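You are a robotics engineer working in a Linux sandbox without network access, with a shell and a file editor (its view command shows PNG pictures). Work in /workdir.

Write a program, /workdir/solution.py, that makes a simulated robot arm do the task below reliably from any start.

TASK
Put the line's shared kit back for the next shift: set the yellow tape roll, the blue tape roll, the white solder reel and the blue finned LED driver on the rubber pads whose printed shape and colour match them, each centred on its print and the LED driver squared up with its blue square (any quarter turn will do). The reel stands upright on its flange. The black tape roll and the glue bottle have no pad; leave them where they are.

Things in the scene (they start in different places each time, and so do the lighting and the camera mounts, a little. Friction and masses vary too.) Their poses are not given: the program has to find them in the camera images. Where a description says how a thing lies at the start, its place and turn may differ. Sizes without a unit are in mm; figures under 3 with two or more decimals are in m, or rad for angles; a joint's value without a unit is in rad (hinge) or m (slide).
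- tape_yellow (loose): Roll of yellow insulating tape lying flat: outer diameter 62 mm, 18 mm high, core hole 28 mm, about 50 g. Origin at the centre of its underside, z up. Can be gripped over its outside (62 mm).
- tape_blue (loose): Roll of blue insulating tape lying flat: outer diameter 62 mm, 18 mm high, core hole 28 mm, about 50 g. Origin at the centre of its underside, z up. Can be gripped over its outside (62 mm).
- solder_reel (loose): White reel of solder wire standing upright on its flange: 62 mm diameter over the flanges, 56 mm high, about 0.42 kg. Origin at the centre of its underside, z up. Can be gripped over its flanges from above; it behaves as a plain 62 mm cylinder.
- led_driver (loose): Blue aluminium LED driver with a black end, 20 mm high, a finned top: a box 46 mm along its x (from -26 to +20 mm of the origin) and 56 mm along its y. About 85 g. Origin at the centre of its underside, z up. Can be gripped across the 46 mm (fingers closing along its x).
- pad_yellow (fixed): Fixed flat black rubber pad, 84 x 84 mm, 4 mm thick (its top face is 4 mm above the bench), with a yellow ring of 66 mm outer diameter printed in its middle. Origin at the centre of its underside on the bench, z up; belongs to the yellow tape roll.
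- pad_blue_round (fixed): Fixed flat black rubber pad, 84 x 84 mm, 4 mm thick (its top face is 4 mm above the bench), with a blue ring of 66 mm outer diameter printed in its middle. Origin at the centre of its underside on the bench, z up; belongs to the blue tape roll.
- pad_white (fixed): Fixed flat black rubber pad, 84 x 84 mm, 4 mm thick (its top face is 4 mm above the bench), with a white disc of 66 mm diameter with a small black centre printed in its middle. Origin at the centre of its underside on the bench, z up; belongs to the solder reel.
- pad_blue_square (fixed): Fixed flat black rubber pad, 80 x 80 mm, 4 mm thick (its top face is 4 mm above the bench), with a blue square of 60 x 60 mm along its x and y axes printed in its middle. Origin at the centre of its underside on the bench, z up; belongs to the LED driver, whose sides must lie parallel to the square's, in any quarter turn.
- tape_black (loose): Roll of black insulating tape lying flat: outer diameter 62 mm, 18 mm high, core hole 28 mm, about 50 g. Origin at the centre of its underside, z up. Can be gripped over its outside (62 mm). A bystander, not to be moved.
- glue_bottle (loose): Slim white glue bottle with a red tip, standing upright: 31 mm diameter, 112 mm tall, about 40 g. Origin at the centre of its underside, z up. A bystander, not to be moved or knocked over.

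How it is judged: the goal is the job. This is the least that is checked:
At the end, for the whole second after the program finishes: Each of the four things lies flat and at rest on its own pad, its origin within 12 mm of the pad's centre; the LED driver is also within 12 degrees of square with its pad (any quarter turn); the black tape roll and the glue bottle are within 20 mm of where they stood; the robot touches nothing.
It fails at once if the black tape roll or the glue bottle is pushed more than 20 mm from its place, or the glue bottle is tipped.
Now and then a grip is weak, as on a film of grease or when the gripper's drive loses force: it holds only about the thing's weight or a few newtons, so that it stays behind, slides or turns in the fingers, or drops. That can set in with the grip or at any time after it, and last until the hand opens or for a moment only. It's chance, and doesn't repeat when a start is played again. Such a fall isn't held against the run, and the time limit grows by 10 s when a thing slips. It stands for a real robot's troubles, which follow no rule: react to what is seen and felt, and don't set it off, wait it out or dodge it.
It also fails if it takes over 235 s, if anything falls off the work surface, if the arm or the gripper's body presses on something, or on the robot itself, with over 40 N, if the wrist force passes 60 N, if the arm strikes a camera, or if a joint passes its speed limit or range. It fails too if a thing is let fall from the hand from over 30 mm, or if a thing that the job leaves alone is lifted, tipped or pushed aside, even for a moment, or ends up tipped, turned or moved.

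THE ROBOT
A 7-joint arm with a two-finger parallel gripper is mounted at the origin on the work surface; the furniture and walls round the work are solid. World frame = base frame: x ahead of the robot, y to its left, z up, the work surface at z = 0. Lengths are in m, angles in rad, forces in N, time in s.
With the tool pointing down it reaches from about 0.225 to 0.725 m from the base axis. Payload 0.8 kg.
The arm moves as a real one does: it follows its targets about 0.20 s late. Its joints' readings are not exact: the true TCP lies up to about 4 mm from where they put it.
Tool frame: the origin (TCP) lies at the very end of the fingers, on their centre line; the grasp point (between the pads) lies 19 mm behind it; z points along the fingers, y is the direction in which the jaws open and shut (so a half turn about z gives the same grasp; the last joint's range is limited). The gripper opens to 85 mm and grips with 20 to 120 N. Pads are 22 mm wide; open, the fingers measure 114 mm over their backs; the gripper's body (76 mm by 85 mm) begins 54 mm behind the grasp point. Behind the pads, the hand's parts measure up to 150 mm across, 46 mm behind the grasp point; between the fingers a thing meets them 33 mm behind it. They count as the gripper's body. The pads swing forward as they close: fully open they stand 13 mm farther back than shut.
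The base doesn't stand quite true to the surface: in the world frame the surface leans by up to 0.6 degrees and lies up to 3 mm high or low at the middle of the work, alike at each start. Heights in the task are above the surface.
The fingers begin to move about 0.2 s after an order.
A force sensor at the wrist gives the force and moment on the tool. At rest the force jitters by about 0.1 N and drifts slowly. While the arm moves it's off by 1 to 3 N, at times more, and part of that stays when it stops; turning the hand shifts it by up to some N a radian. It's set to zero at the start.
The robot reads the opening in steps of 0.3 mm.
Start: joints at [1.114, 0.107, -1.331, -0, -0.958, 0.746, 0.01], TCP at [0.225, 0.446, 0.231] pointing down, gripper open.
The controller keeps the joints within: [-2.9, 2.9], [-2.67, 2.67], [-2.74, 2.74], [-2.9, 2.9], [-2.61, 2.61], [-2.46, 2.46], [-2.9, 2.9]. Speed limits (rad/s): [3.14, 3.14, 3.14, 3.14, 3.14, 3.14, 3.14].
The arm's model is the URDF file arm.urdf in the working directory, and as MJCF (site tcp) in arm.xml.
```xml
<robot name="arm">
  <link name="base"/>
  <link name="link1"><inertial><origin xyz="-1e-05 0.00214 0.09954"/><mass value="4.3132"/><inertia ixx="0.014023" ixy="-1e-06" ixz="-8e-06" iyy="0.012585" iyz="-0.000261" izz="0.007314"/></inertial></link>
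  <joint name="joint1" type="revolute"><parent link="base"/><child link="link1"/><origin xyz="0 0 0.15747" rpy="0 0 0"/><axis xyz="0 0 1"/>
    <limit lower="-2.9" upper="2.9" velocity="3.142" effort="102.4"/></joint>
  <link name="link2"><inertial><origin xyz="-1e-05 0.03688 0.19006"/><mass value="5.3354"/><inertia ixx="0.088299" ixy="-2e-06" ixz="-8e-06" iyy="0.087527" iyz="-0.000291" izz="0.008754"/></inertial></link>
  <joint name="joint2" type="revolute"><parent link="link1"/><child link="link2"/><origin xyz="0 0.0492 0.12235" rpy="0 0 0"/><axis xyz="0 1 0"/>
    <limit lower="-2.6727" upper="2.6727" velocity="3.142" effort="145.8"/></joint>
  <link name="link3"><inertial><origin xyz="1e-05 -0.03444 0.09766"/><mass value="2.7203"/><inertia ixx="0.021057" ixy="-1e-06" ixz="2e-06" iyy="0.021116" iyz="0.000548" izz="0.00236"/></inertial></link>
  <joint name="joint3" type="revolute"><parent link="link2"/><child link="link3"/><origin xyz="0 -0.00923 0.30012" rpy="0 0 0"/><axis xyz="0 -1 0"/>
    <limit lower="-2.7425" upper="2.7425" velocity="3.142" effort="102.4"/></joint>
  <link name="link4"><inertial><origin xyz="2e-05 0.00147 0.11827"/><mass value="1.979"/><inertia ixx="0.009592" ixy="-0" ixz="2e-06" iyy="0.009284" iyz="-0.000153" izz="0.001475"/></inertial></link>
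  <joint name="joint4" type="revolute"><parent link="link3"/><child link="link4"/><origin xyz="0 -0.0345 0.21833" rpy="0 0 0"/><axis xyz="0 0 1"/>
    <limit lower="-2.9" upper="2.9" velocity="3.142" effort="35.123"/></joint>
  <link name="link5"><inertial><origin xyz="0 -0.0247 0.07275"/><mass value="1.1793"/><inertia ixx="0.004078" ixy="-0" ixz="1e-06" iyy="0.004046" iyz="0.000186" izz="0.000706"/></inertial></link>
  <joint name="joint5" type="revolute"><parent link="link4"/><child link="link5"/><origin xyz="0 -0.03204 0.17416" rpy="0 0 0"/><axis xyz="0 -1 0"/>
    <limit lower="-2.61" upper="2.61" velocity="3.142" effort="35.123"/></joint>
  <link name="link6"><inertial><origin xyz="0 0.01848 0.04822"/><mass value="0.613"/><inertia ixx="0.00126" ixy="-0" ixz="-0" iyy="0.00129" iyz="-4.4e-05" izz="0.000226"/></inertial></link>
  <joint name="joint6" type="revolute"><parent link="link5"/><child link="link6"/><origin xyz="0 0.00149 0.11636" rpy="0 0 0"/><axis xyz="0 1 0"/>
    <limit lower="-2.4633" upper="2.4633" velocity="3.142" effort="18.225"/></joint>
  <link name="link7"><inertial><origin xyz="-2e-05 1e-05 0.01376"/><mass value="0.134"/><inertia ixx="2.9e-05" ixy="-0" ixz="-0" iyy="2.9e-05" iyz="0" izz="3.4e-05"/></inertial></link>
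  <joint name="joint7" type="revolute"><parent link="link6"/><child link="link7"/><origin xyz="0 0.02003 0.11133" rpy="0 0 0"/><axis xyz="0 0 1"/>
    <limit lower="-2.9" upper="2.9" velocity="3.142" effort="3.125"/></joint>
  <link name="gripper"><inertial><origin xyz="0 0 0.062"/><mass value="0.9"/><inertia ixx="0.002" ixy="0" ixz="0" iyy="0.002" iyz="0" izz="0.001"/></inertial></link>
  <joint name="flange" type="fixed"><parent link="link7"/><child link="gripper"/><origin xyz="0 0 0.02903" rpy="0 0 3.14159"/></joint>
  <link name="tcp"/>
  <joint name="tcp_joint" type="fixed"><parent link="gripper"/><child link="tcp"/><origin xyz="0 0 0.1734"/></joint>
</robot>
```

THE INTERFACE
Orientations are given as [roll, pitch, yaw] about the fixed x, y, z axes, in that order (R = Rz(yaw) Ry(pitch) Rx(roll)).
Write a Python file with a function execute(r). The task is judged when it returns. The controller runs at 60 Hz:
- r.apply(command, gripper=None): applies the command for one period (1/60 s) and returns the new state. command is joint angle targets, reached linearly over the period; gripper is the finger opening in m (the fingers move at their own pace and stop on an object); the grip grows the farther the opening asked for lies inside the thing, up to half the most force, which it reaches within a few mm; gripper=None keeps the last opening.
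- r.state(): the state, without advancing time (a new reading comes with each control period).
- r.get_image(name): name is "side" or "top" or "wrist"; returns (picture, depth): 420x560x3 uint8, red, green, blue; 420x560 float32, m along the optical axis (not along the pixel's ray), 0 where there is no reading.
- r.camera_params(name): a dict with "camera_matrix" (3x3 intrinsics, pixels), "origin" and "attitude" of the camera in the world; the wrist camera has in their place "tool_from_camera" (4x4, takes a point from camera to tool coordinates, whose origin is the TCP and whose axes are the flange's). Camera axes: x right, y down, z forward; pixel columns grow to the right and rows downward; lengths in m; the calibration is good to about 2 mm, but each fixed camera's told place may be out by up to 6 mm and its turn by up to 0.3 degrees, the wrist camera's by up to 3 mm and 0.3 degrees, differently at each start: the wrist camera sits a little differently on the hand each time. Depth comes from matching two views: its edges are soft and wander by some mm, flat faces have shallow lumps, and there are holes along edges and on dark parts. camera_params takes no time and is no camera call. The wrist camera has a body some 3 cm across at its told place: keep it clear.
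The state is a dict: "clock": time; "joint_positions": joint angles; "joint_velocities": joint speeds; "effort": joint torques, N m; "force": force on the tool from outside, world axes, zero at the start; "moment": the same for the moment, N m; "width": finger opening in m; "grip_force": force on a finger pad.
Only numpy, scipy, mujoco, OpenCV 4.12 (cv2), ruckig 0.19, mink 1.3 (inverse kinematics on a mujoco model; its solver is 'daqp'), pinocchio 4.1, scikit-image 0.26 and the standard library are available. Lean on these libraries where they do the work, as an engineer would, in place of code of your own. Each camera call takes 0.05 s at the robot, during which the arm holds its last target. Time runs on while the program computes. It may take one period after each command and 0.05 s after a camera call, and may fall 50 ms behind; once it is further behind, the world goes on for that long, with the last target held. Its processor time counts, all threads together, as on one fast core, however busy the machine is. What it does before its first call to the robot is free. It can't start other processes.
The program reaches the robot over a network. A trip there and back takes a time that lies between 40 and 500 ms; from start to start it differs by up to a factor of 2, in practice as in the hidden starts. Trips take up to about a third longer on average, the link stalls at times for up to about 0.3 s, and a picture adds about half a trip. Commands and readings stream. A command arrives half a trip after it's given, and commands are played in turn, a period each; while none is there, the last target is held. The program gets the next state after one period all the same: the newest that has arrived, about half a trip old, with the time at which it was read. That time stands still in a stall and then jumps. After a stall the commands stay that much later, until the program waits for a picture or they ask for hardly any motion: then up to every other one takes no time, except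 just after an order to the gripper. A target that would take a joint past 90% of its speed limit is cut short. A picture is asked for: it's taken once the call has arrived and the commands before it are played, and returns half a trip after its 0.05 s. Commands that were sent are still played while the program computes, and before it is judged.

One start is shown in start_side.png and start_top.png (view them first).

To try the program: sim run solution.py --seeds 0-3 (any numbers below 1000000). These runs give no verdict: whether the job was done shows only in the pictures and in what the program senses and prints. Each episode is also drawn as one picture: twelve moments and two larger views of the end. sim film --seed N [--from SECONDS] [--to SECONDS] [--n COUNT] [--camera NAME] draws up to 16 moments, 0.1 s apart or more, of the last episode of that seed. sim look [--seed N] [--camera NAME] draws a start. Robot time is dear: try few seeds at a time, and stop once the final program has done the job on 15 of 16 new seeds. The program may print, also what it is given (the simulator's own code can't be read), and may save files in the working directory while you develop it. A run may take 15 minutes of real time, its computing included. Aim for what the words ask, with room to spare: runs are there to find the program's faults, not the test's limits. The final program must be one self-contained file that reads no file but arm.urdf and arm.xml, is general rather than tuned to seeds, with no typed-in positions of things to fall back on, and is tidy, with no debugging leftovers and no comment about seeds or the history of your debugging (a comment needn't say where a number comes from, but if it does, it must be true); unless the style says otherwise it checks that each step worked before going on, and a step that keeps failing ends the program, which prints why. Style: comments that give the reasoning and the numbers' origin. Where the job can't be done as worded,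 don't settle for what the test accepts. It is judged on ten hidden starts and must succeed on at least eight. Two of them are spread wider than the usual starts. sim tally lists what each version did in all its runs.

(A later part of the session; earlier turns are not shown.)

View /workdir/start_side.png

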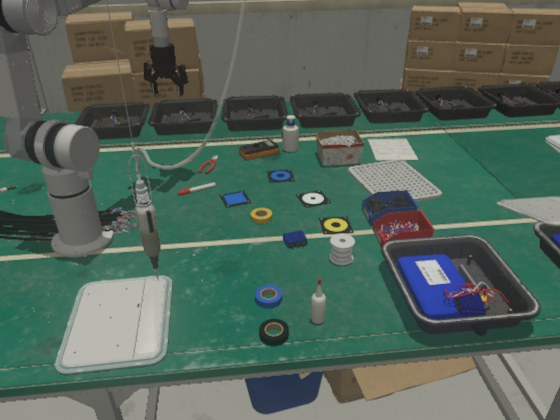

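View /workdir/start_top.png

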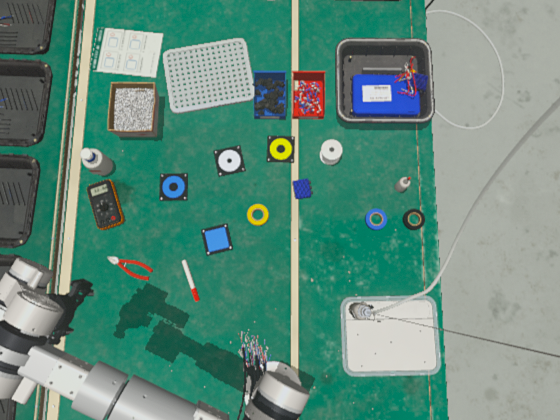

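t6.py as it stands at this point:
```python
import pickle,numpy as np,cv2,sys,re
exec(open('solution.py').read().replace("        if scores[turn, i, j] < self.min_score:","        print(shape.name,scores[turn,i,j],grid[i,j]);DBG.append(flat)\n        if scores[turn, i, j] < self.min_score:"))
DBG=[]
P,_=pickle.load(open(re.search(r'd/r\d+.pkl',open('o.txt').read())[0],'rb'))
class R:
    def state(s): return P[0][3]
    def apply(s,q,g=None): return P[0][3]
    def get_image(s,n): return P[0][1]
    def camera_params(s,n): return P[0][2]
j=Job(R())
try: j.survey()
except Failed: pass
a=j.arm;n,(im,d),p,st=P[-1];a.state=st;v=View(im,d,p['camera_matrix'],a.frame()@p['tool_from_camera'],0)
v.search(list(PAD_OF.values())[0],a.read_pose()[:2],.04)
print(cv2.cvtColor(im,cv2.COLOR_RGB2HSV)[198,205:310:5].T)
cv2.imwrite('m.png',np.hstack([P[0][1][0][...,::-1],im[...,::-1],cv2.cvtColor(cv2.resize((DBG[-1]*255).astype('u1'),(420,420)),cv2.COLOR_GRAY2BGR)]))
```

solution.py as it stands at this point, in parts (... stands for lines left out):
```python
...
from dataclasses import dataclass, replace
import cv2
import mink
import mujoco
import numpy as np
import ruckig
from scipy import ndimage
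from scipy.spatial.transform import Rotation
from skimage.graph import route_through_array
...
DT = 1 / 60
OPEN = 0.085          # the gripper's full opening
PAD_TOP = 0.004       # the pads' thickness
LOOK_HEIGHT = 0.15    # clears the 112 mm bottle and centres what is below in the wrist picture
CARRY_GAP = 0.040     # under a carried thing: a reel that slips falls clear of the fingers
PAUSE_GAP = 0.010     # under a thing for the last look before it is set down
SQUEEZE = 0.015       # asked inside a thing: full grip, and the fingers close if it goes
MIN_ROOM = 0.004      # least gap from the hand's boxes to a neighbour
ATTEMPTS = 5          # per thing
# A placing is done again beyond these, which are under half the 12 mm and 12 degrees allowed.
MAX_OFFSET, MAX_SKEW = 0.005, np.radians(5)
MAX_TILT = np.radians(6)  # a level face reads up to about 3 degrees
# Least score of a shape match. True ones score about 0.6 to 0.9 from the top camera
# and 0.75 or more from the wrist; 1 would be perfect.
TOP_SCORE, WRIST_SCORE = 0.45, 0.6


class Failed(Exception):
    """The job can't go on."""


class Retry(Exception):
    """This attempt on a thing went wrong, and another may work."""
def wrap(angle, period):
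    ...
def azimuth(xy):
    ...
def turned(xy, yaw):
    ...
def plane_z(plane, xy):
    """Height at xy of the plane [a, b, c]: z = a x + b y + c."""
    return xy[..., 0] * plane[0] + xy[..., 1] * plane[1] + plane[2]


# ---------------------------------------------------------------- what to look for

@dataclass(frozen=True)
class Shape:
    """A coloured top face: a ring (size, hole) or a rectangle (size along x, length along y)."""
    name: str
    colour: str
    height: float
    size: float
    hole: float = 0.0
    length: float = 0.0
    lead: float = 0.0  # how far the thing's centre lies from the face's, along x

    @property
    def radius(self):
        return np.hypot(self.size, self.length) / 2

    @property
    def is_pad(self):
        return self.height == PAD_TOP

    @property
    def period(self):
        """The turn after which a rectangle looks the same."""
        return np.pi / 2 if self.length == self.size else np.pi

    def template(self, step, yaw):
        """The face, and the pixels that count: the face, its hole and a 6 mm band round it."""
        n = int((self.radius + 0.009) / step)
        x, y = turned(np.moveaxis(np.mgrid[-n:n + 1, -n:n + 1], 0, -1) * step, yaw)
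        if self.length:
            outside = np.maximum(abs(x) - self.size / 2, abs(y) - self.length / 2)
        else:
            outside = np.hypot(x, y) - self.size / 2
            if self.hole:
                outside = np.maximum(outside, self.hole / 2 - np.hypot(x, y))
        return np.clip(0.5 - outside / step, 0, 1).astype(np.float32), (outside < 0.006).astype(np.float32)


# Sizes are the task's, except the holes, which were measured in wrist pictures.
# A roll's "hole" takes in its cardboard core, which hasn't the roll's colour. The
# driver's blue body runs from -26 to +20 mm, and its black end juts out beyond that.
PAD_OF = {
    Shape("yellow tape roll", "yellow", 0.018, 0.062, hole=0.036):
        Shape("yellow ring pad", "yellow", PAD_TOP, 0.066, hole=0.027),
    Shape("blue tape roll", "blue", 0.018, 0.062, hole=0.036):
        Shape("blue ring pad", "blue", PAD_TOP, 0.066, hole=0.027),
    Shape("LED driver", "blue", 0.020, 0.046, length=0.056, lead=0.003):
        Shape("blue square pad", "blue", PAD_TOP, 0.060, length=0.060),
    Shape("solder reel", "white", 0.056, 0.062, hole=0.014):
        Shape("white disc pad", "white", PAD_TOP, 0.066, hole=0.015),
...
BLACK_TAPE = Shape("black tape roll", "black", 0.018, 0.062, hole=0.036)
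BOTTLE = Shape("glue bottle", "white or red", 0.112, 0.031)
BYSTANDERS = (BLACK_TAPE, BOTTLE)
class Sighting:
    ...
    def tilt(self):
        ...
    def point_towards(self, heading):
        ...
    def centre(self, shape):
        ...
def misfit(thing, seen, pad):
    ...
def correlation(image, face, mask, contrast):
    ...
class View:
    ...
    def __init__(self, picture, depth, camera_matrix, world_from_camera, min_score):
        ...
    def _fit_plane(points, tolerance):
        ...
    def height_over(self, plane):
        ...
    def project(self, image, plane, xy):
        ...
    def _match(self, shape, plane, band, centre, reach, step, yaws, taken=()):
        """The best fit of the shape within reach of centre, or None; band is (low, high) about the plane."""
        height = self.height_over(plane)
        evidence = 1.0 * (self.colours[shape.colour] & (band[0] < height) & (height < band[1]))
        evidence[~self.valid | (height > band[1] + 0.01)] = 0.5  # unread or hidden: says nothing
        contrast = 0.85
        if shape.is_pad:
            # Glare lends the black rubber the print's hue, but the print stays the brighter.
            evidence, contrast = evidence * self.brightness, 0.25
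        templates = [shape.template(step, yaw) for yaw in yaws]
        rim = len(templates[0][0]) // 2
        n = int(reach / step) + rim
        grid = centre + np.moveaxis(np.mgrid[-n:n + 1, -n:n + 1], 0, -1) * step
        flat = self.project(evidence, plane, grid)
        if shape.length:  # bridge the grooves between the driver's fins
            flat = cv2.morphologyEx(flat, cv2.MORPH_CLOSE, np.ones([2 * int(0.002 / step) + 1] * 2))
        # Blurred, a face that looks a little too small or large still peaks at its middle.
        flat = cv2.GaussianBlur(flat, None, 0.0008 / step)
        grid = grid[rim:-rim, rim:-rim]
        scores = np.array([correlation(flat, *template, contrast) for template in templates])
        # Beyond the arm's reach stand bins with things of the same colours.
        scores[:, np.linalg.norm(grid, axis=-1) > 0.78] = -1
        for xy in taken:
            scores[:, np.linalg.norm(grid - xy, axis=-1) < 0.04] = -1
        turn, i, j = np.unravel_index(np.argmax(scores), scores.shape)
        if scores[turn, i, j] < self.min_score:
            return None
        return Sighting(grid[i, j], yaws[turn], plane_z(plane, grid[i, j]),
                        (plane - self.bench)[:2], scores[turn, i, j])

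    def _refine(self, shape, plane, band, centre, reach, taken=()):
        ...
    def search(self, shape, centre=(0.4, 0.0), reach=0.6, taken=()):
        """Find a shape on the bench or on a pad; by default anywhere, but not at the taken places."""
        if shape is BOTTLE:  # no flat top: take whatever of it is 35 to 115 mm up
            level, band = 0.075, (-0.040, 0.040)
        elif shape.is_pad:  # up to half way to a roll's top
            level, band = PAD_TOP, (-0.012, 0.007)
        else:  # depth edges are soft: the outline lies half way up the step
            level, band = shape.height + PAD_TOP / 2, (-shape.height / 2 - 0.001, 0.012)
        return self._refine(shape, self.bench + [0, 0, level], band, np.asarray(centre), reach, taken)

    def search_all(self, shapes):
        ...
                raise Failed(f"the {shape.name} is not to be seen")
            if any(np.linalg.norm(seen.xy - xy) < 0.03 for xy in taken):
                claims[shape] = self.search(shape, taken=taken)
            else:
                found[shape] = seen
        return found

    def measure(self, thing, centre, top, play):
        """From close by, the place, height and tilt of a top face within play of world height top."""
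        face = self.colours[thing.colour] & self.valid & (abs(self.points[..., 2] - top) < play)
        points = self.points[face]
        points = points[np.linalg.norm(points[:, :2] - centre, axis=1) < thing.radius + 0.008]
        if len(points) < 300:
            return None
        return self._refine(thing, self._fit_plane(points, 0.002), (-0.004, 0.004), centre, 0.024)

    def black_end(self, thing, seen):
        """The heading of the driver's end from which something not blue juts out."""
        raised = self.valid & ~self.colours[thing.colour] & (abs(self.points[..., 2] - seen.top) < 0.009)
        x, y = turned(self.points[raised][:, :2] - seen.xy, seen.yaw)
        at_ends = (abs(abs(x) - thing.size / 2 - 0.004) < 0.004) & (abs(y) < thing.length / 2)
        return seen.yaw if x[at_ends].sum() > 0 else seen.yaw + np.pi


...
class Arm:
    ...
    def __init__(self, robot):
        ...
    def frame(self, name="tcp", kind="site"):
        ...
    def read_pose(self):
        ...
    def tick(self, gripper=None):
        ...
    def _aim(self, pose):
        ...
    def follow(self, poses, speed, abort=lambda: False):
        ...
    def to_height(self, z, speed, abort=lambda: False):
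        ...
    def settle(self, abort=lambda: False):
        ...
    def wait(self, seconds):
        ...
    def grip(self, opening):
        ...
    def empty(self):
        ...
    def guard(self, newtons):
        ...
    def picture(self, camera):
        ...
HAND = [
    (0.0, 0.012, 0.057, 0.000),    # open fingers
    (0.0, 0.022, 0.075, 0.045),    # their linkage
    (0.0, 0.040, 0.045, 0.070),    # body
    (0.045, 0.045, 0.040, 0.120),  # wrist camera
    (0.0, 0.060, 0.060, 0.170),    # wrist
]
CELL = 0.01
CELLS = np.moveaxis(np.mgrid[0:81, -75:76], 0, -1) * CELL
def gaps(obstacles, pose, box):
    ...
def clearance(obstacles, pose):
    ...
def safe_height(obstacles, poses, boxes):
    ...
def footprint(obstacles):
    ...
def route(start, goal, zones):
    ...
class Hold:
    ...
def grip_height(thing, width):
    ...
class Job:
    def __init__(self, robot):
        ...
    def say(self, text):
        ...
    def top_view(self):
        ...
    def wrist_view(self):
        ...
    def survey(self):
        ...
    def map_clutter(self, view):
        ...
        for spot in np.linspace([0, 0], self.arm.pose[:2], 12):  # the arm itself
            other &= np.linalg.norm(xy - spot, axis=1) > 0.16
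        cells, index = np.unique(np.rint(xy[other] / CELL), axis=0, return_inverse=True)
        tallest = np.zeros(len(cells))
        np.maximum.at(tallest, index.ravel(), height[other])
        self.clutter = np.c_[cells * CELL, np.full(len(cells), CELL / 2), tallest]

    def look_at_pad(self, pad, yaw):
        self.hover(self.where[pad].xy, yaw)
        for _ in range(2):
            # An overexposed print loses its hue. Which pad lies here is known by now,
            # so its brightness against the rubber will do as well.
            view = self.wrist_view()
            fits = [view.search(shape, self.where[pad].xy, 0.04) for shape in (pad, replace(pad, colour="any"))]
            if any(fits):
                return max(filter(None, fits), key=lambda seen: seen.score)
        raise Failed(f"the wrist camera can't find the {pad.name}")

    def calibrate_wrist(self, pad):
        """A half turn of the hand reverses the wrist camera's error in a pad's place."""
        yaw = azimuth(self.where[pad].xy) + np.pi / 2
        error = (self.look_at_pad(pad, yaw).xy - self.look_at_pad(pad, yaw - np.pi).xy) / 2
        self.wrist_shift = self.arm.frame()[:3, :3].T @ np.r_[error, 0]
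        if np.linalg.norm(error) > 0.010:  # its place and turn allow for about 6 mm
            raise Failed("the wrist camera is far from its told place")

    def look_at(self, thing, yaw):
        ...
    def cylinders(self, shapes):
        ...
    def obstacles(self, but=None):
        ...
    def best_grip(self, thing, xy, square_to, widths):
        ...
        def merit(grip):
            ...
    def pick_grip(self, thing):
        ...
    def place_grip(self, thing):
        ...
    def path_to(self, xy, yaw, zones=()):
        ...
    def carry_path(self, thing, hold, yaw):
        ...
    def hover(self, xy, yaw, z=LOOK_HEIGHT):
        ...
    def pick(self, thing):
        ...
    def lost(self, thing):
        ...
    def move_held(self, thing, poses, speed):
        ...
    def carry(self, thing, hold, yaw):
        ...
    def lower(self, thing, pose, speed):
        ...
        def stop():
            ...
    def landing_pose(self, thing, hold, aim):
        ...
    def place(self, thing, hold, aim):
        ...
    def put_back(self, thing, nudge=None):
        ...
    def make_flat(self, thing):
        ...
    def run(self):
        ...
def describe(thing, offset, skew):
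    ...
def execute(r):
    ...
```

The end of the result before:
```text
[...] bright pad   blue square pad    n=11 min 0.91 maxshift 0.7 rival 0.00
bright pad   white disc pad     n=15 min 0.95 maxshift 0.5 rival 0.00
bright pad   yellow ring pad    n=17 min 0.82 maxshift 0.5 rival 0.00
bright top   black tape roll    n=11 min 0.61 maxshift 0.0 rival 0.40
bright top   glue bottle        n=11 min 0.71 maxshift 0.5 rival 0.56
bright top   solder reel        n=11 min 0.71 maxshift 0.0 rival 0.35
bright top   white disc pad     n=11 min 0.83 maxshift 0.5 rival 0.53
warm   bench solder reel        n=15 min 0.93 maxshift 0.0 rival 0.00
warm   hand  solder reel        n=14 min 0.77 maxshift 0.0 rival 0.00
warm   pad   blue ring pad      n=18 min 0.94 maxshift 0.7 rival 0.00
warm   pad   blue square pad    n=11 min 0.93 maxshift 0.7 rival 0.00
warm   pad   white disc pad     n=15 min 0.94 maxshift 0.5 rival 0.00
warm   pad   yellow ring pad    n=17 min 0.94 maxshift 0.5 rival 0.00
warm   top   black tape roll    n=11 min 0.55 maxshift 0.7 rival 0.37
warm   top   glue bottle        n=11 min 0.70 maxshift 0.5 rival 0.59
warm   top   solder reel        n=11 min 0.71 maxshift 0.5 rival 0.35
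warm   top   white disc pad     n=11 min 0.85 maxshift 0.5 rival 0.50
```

```bash
cd /workdir; cat > t7.py <<'E'
import pickle,glob
from solution import *
ALL=[*PAD_OF,*PAD_OF.values(),*BYSTANDERS];ims=[]
for f in sorted(glob.glob('d/r*.pkl')):
    n,(im,d),p,st=pickle.load(open(f,'rb'))[0][0]
    T=np.eye(4);T[:3,:3]=Rotation.from_euler('xyz',p['attitude']).as_matrix();T[:3,3]=p['origin']
    v=View(im,d,p['camera_matrix'],T,0);g=v.search_all(ALL);o=v.search(BOTTLE,taken=[x.xy for x in g.values()])
    print(g[BOTTLE].xy,round(g[BOTTLE].score,2),o.xy,round(o.score,2))
E
python3 t7.py
```

```text
[ 0.5875 -0.356 ] 0.71 [0.1085 0.061 ] 0.56
[ 0.441  -0.0935] 0.91 [0.106  0.0545] 0.45
[ 0.5875 -0.356 ] 0.71 [0.1085 0.061 ] 0.56
[ 0.597  -0.3655] 0.84 [0.094  0.0455] 0.44
[ 0.441  -0.0935] 0.91 [0.106  0.0545] 0.45
[ 0.412  -0.0315] 0.93 [0.101 0.053] 0.49
[ 0.45 -0.19] 0.89 [0.104 0.049] 0.49
[ 0.6335 -0.241 ] 0.74 [0.1045 0.0495] 0.36
[ 0.4535 -0.051 ] 0.92 [0.1035 0.0495] 0.45
[ 0.575 -0.383] 0.75 [0.095 0.052] 0.51
[ 0.4735 -0.3625] 0.85 [0.093 0.058] 0.44
```

```bash
cd /workdir; python3 - <<'E'
s=open('solution.py').read()
a='''        # Beyond the arm's reach stand bins with things of the same colours.
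        scores[:, np.linalg.norm(grid, axis=-1) > 0.78] = -1
'''
assert a in s
s=s.replace(a,'''        # Outside the arm's reach lie wires and bins with things of the same colours.
        distance = np.linalg.norm(grid, axis=-1)
        scores[:, (distance < 0.2) | (distance > 0.78)] = -1
''')
open('solution.py','w').write(s)
E
sim run solution.py --seeds 300-303
```

```text
seed 300: ran (120.25 s, 3.01 s of it while the program computed)
  peaks (forces smoothed over 0.04 s; joint_speed as a share of its limit): {'wrist_N': 12.89, 'joint_speed': 0.53}
  printed:
     18.9 s  found the four things, their pads and the two bystanders
     42.1 s  yellow tape roll: on its pad, 2.2 mm off centre
     64.1 s  blue tape roll: on its pad, 1.5 mm off centre
     89.4 s  LED driver: on its pad, 2.1 mm off centre, 1.0 degrees out of square
    114.8 s  solder reel: on its pad, 1.8 mm off centre
    118.6 s  from above, yellow tape roll: 2.2 mm off centre
    118.6 s  from above, blue tape roll: 2.8 mm off centre
    118.6 s  from above, LED driver: 1.9 mm off centre, 1.5 degrees out of square
    118.6 s  from above, solder reel: 2.5 mm off centre
    118.6 s  from above, black tape roll: 1.0 mm from where it stood
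    118.6 s  from above, glue bottle: 1.8 mm from where it stood
    118.6 s  done
seed 301: ran (9.98 s, 1.01 s of it while the program computed)
  peaks (forces smoothed over 0.04 s; joint_speed as a share of its limit): {'wrist_N': 0.69, 'joint_speed': 0.53}
  printed:
      8.6 s  stopped: the wrist camera can't find the white disc pad
seed 302: ran (133.08 s, 3.02 s of it while the program computed)
  peaks (forces smoothed over 0.04 s; joint_speed as a share of its limit): {'wrist_N': 11.1, 'joint_speed': 0.53}
  printed:
     21.4 s  found the four things, their pads and the two bystanders
     48.1 s  yellow tape roll: on its pad, 1.5 mm off centre
     75.2 s  blue tape roll: on its pad, 1.1 mm off centre
    101.2 s  LED driver: on its pad, 1.9 mm off centre, 0.5 degrees out of square
    127.6 s  solder reel: on its pad, 1.4 mm off centre
    131.4 s  from above, yellow tape roll: 2.5 mm off centre
    131.4 s  from above, blue tape roll: 1.1 mm off centre
    131.4 s  from above, LED driver: 2.7 mm off centre, 4.5 degrees out of square
    131.4 s  from above, solder reel: 2.0 mm off centre
    131.4 s  from above, black tape roll: 0.7 mm from where it stood
    131.4 s  from above, glue bottle: 1.0 mm from where it stood
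    131.4 s  done
seed 303: ran (117.31 s, 2.38 s of it while the program computed)
  peaks (forces smoothed over 0.04 s; joint_speed as a share of its limit): {'wrist_N': 10.6, 'joint_speed': 0.53}
  printed:
     18.8 s  found the four things, their pads and the two bystanders
     41.0 s  yellow tape roll: on its pad, 1.6 mm off centre
     60.6 s  blue tape roll: on its pad, 1.2 mm off centre
     87.9 s  LED driver: on its pad, 1.6 mm off centre, 1.5 degrees out of square
    112.6 s  solder reel: on its pad, 1.5 mm off centre
    115.7 s  from above, yellow tape roll: 3.0 mm off centre
    115.7 s  from above, blue tape roll: 0.7 mm off centre
    115.7 s  from above, LED driver: 6.2 mm off centre, 5.0 degrees out of square
    115.7 s  from above, solder reel: 1.1 mm off centre
    115.7 s  from above, black tape roll: 1.6 mm from where it stood
    115.7 s  from above, glue bottle: 1.1 mm from where it stood
    115.7 s  done
seed 300 drawn, picture: /workdir/pics/film_27_300.png
seed 301 drawn, picture: /workdir/pics/film_27_301.png
seed 302 drawn, picture: /workdir/pics/film_27_302.png
seed 303 drawn, picture: /workdir/pics/film_27_303.png
4 run
```

```bash
cd /workdir; cat solution.py tail.py > dev.py; sim run dev.py --seeds 301 | tee o.txt; sed -i 's/^v.search(list.*/w=list(PAD_OF.values())[3];v.search(replace(w,colour="any"),j.where[w].xy,.04);v.search(w,j.where[w].xy,.04);print(a.read_pose(),v.bench)/; s/P\[0\]\[1\]\[0\]\[...,::-1\],im/P[1][1][0][...,::-1],im/' t6.py; python3 t6.py
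```

View /workdir/m.png

```text
seed 301: ran (9.98 s, 1.01 s of it while the program computed)
  peaks (forces smoothed over 0.04 s; joint_speed as a share of its limit): {'wrist_N': 0.69, 'joint_speed': 0.53}
  printed:
      8.6 s  stopped: the wrist camera can't find the white disc pad
    d/r16101442.pkl
seed 301 drawn, picture: /workdir/pics/film_28_301.png
1 run
yellow tape roll 0.76086426 [0.638 0.05 ]
yellow tape roll 0.74616385 [0.638 0.05 ]
blue tape roll 0.85210663 [ 0.59  -0.328]
blue tape roll 0.8308976 [ 0.5905 -0.3285]
LED driver 0.906477 [ 0.344 -0.264]
LED driver 0.8983418 [ 0.3445 -0.264 ]
solder reel 0.8044261 [ 0.438 -0.35 ]
solder reel 0.77437145 [ 0.4375 -0.3495]
yellow ring pad 0.8746764 [0.402 0.098]
yellow ring pad 0.8676325 [0.403 0.098]
blue ring pad 0.8790346 [0.528 0.064]
blue ring pad 0.86927354 [0.5275 0.0635]
blue square pad 0.895646 [0.442 0.254]
blue square pad 0.88742983 [0.4415 0.2545]
white disc pad 0.8847993 [0.582 0.358]
white disc pad 0.8716651 [0.5825 0.358 ]
black tape roll 0.7240366 [ 0.468 -0.07 ]
black tape roll 0.69527054 [ 0.468  -0.0695]
glue bottle 0.9009074 [ 0.61  -0.228]
glue bottle 0.89661527 [ 0.61   -0.2275]
white disc pad 0.5361555 [0.5865 0.362 ]
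white disc pad 0.5165763 [0.587 0.362]
white disc pad 0.5361556 [0.5865 0.362 ]
white disc pad 0.5165768 [0.587 0.362]
[ 0.58264405  0.35809866  0.15016589 -1.01972404] [ 0.00564096 -0.0058125   0.00233305]
[[ 27  27   0   0   0   0   0   0  19  18  20  18   0   0   0   0   0  30
   26  26  28]
 [ 22  23   0   0   0   0   0   0  15  14  13  14   0   0   0   0   0   1
   24  21  21]
 [114 123 255 255 255 255 255 255 243 245 244 245 255 255 255 255 255 255
  216 205 184]]
```

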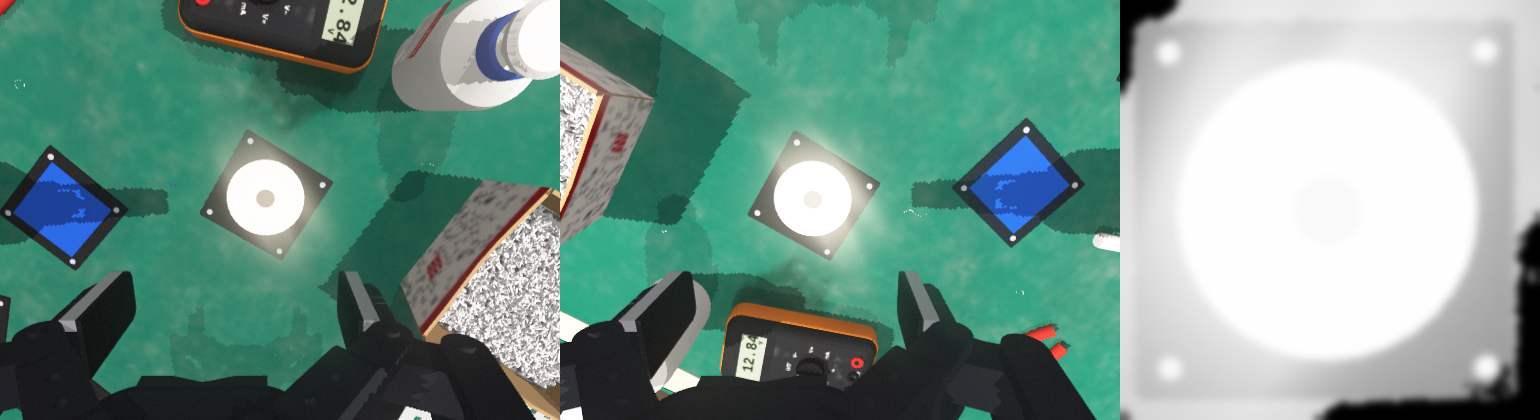

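```bash
cd /workdir; python3 - <<'E'
s=open('solution.py').read()
def rp(a,b,n=1):
    global s
    assert s.count(a)==n,a
    s=s.replace(a,b)
rp('''    lead: float = 0.0  # how far the thing's centre lies from the face's, along x
''','''    lead: float = 0.0    # how far a thing's centre lies from its face's, along x
    rubber: float = 0.0  # for a print, the side of the pad that carries it
''')
rp('''    @property
    def is_pad(self):
        return self.height == PAD_TOP

''','')
rp("shape.is_pad:","shape.rubber:",2)
rp("0.066, hole=0.027)","0.066, hole=0.027, rubber=0.084)",2)
rp("0.066, hole=0.015)","0.066, hole=0.015, rubber=0.084)")
rp("0.060, length=0.060)","0.060, length=0.060, rubber=0.080)")
a=s.index("    def measure(self");b=s.index("    def black_end")
s=s[:a]+'''    def measure_pad(self, pad, centre):
        """From close by, the pad near centre: by its print or, where glare spoils that, its raised outline."""
        seen = self.search(pad, centre, 0.04)
        if seen and seen.score > CLEAR_SCORE:
            return seen
        outline = Shape(pad.name, "any", PAD_TOP, pad.rubber, length=pad.rubber)
        return self._refine(outline, self.bench + [0, 0, PAD_TOP], (-0.002, 0.003), centre, 0.03) or seen

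    def measure(self, thing, centre, top, play):
        """From close by, the place, height and tilt of a top face within play of world height top."""
        seen = self._face(thing, centre, top, play)
        if seen and seen.score > CLEAR_SCORE:
            return seen
        # Glare can wash out the colour, but not the depth.
        fits = [seen, self._face(replace(thing, colour="any"), centre, top, play)]
        return max(filter(None, fits), key=lambda fit: fit.score, default=None)

    def _face(self, thing, centre, top, play):
        face = self.colours[thing.colour] & self.valid & (abs(self.points[..., 2] - top) < play)
        points = self.points[face]
        points = points[np.linalg.norm(points[:, :2] - centre, axis=1) < thing.radius + 0.008]
        if len(points) < 300:
            return None
        return self._refine(thing, self._fit_plane(points, 0.002), (-0.004, 0.004), centre, 0.024)

'''+s[b:]
rp("TOP_SCORE, WRIST_SCORE = 0.45, 0.6\n","TOP_SCORE, WRIST_SCORE = 0.45, 0.6\nCLEAR_SCORE = 0.8  # below this, a wrist match is tried by depth alone as well\n")
a=s.index("    def look_at_pad(");b=s.index("    def calibrate_wrist")
s=s[:a]+'''    def look_at_pad(self, pad, yaw):
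        for rise in (0.0, 0.05):  # a second viewpoint moves the highlights
            self.hover(self.where[pad].xy, yaw, LOOK_HEIGHT + rise)
            seen = self.wrist_view().measure_pad(pad, self.where[pad].xy)
            if seen:
                return seen
        raise Failed(f"the wrist camera can't find the {pad.name}")

'''+s[b:]
open('solution.py','w').write(s)
E
cat > t8.py <<'E'
import pickle,glob,collections
from solution import *
import solution
class R:
    def state(s): return {'joint_positions':np.zeros(7)}
a=Arm(R());res=collections.defaultdict(list)
for f in sorted(glob.glob('d/r*.pkl')):
    P,_=pickle.load(open(f,'rb'))
    for idx,(n,(im,d),p,st) in enumerate(P):
        if n=='top': continue
        a.state=st;tcp=a.read_pose();v=View(im,d,p['camera_matrix'],a.frame()@p['tool_from_camera'],0.)
        if idx<=6:
            r0,s=max([(v.search(s,tcp[:2],.03),s) for s in PAD_OF.values()],key=lambda x:x[0].score)
            solution.CLEAR_SCORE=2;r=v.measure_pad(s,tcp[:2]);tag='pad'
            if r0.score<.8: print(f,idx,s.name,r0.score,r.score,r.xy-r0.xy)
        else:
            tag='bench' if tcp[2]>.14 else 'hand'
            arg=lambda s:(tcp[:2],plane_z(v.bench,tcp)+s.height+.014,.02) if tag=='bench' else (tcp[:2],tcp[2]-grip_height(s,s.size)+s.height-.004,.022)
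            r0,s=max([x for x in [(v._face(s,*arg(s)),s) for s in PAD_OF] if x[0]],key=lambda x:x[0].score)
            r=v._face(replace(s,colour='any'),*arg(s))
        res[tag,s.name].append((r.score,np.linalg.norm(r.xy-r0.xy)*1e3,abs(np.degrees(wrap(r.yaw-r0.yaw,np.pi/2))) if s.length else 0,abs(r.top-r0.top)*1e3) if r else (0,0,0,0))
for k in sorted(res):
    x=np.array(res[k]);print(k,len(x),'score min %.2f'%x[:,0].min(),'shift med %.1f max %.1f yaw max %.1f top %.1f'%(np.median(x[:,1]),*x[:,1:].max(0)))
E
python3 t8.py &
(for s in $(seq 1000 1119); do sim look --seed $s --camera top; done > looks.txt); wait
python3 - <<'E'
import cv2,numpy as np
f=[l.split()[-1] for l in open('/workdir/looks.txt')]
im=[cv2.imread(x)[110:310,70:450] for x in f]
c=[int((i[10:170,60:].max(-1)>=252).sum()) for i in im];o=np.argsort(c)[::-1];print(sorted(c)[::-1][:20])
dk=np.argsort([i.mean() for i in im])
sel=[im[k] for k in list(o[:15])+list(dk[:5])]
cv2.imwrite('/workdir/m.png',np.vstack([np.hstack(sel[i:i+5]) for i in range(0,20,5)]))
E
```

View /workdir/m.png

```text
d/r16101442.pkl 2 white disc pad 0.5169374 0.9140071 [-0.0005 -0.0005]
d/r16101442.pkl 3 white disc pad 0.516145 0.91721964 [-0.001  -0.0005]
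('bench', 'LED driver') 22 score min 0.88 shift med 0.5 max 0.7 yaw max 1.0 top 0.5
('bench', 'blue tape roll') 17 score min 0.89 shift med 0.0 max 0.5 yaw max 0.0 top 0.1
('bench', 'solder reel') 15 score min 0.93 shift med 0.0 max 0.5 yaw max 0.0 top 0.0
('bench', 'yellow tape roll') 19 score min 0.89 shift med 0.5 max 1.1 yaw max 0.0 top 0.1
('hand', 'LED driver') 24 score min 0.71 shift med 1.1 max 2.7 yaw max 5.5 top 2.9
('hand', 'blue tape roll') 16 score min 0.82 shift med 0.3 max 0.7 yaw max 0.0 top 0.1
('hand', 'solder reel') 14 score min 0.74 shift med 0.5 max 0.7 yaw max 0.0 top 0.0
('hand', 'yellow tape roll') 18 score min 0.79 shift med 0.5 max 0.7 yaw max 0.0 top 0.1
('pad', 'blue ring pad') 18 score min 0.87 shift med 0.5 max 0.7 yaw max 0.0 top 0.0
('pad', 'blue square pad') 11 score min 0.88 shift med 0.5 max 0.7 yaw max 1.0 top 0.0
('pad', 'white disc pad') 18 score min 0.88 shift med 0.5 max 1.1 yaw max 0.0 top 0.0
('pad', 'yellow ring pad') 17 score min 0.88 shift med 0.5 max 0.7 yaw max 0.0 top 0.0
[61, 0, 0, 0, 0, 0, 0, 0, 0, 0, 0, 0, 0, 0, 0, 0, 0, 0, 0, 0]
```

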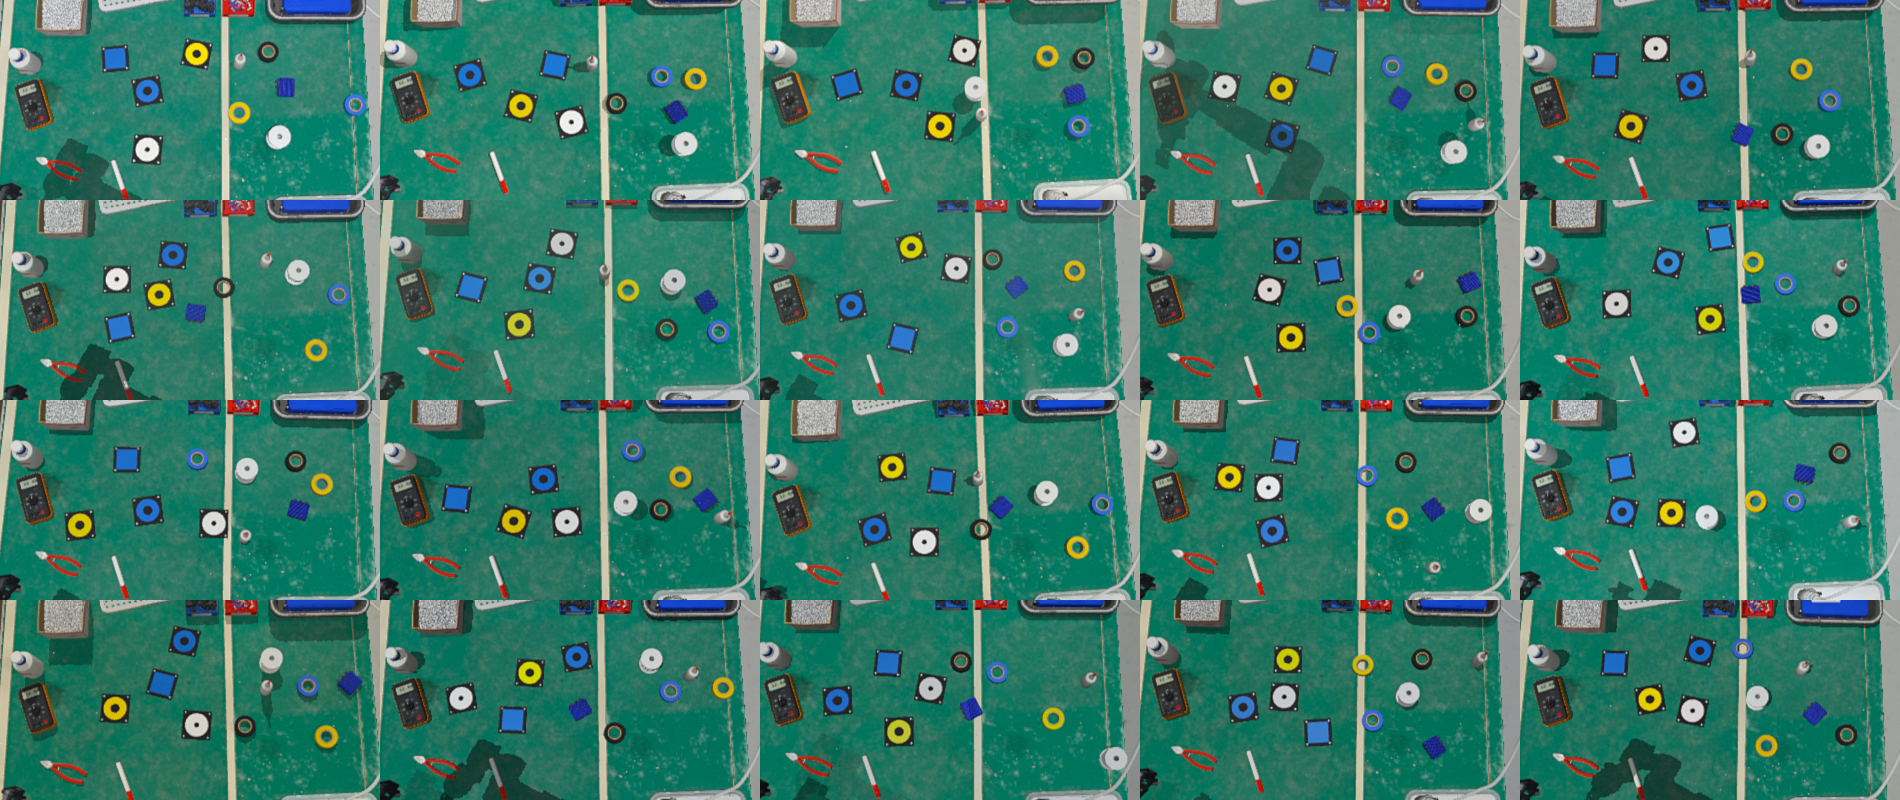

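```bash
cd /workdir; md5sum solution.py; sim run solution.py --seeds 400-403 | tee f1.txt | grep -v "from above, [ybs]"
```

```text
c5ff58299e9185c354d35b4919ea88f7  solution.py
seed 400: ran (119.51 s, 2.86 s of it while the program computed)
  peaks (forces smoothed over 0.04 s; joint_speed as a share of its limit): {'wrist_N': 11.76, 'joint_speed': 0.53}
  printed:
     17.7 s  found the four things, their pads and the two bystanders
     39.0 s  yellow tape roll: on its pad, 1.1 mm off centre
     61.7 s  blue tape roll: on its pad, 0.9 mm off centre
     70.3 s  LED driver: it slipped out of the fingers
     92.4 s  LED driver: on its pad, 1.0 mm off centre, 1.0 degrees out of square
    114.1 s  solder reel: on its pad, 1.0 mm off centre
    117.9 s  from above, LED driver: 2.0 mm off centre, 4.0 degrees out of square
    117.9 s  from above, glue bottle: 3.2 mm from where it stood
    117.9 s  done
seed 401: ran (93.34 s, 1.44 s of it while the program computed)
  peaks (forces smoothed over 0.04 s; joint_speed as a share of its limit): {'wrist_N': 8.84, 'joint_speed': 0.53}
  printed:
     19.1 s  found the four things, their pads and the two bystanders
     42.0 s  yellow tape roll: on its pad, 0.6 mm off centre
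     66.9 s  blue tape roll: on its pad, 1.2 mm off centre
     88.3 s  solder reel: on its pad, 1.4 mm off centre
     91.6 s  stopped: there is no room for the hand round the LED driver
seed 402: ran (114.49 s, 2.23 s of it while the program computed)
  peaks (forces smoothed over 0.04 s; joint_speed as a share of its limit): {'wrist_N': 13.06, 'joint_speed': 0.53}
  printed:
     18.2 s  found the four things, their pads and the two bystanders
     38.4 s  yellow tape roll: on its pad, 1.5 mm off centre
     60.5 s  blue tape roll: on its pad, 0.9 mm off centre
     86.1 s  LED driver: on its pad, 2.4 mm off centre, 0.5 degrees out of square
    109.8 s  solder reel: on its pad, 1.3 mm off centre
    112.8 s  from above, LED driver: 1.3 mm off centre, 2.0 degrees out of square
    112.8 s  from above, glue bottle: 0.7 mm from where it stood
    112.8 s  done
seed 403: ran (182.38 s, 1.98 s of it while the program computed)
  peaks (forces smoothed over 0.04 s; joint_speed as a share of its limit): {'wrist_N': 13.11, 'joint_speed': 0.53}
  printed:
     19.1 s  found the four things, their pads and the two bystanders
     40.6 s  yellow tape roll: on its pad, 1.5 mm off centre
     47.9 s  blue tape roll: it slipped out of the fingers
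     68.8 s  blue tape roll: on its pad, 1.6 mm off centre
     93.0 s  LED driver: on its pad, 1.6 mm off centre, 0.5 degrees out of square
    116.6 s  solder reel: 14.3 mm off centre, placing it again
    132.8 s  solder reel: 25.0 mm off centre, placing it again
    148.7 s  solder reel: 14.3 mm off centre, placing it again
    164.8 s  solder reel: 14.3 mm off centre, placing it again
    180.9 s  stopped: the solder reel isn't on its pad after 5 attempts
seed 400 drawn, picture: /workdir/pics/film_32_400.png
seed 401 drawn, picture: /workdir/pics/film_32_401.png
seed 402 drawn, picture: /workdir/pics/film_32_402.png
seed 403 drawn, picture: /workdir/pics/film_32_403.png
4 run
```

View /workdir/pics/film_32_401.png

View /workdir/pics/film_32_403.png

```bash
cd /workdir; sim film --seed 403 --from 106 --to 133 --n 16 --camera wrist
```

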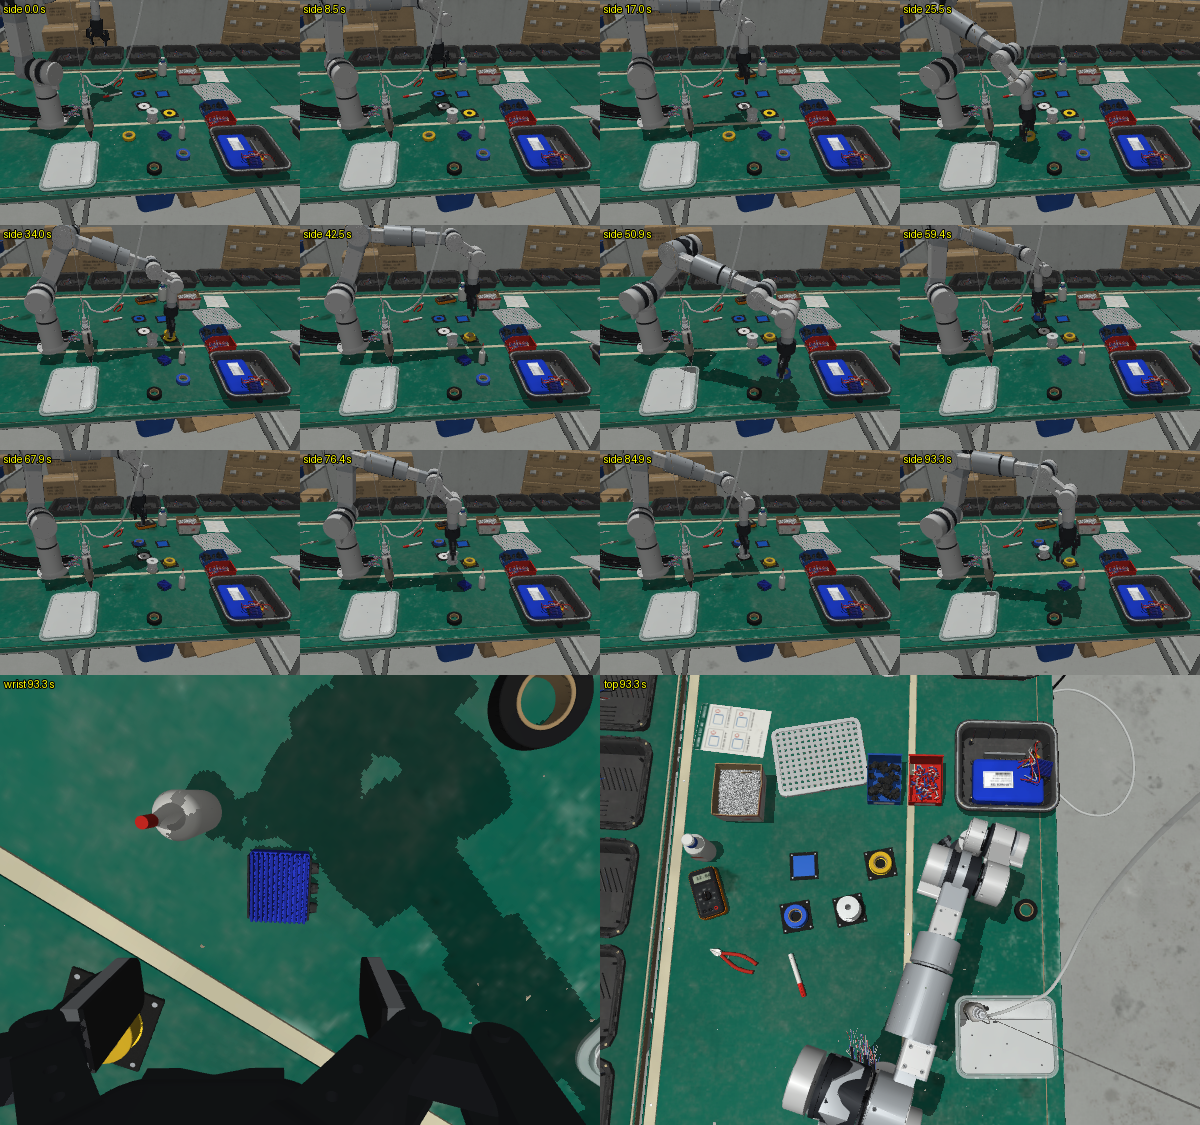

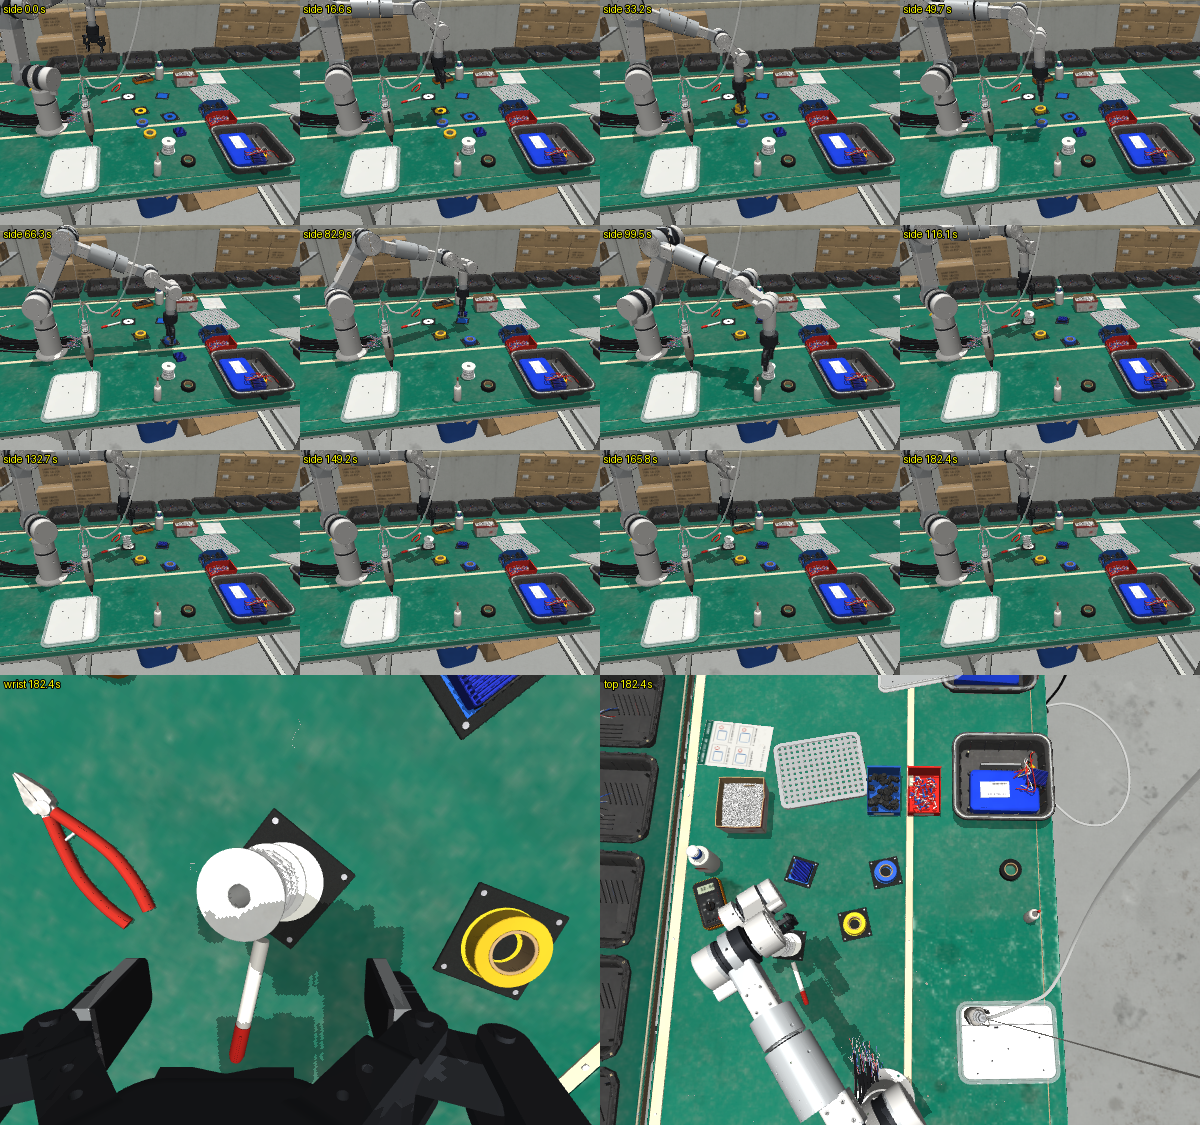

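```text
picture: /workdir/pics/part_2_403.png
```

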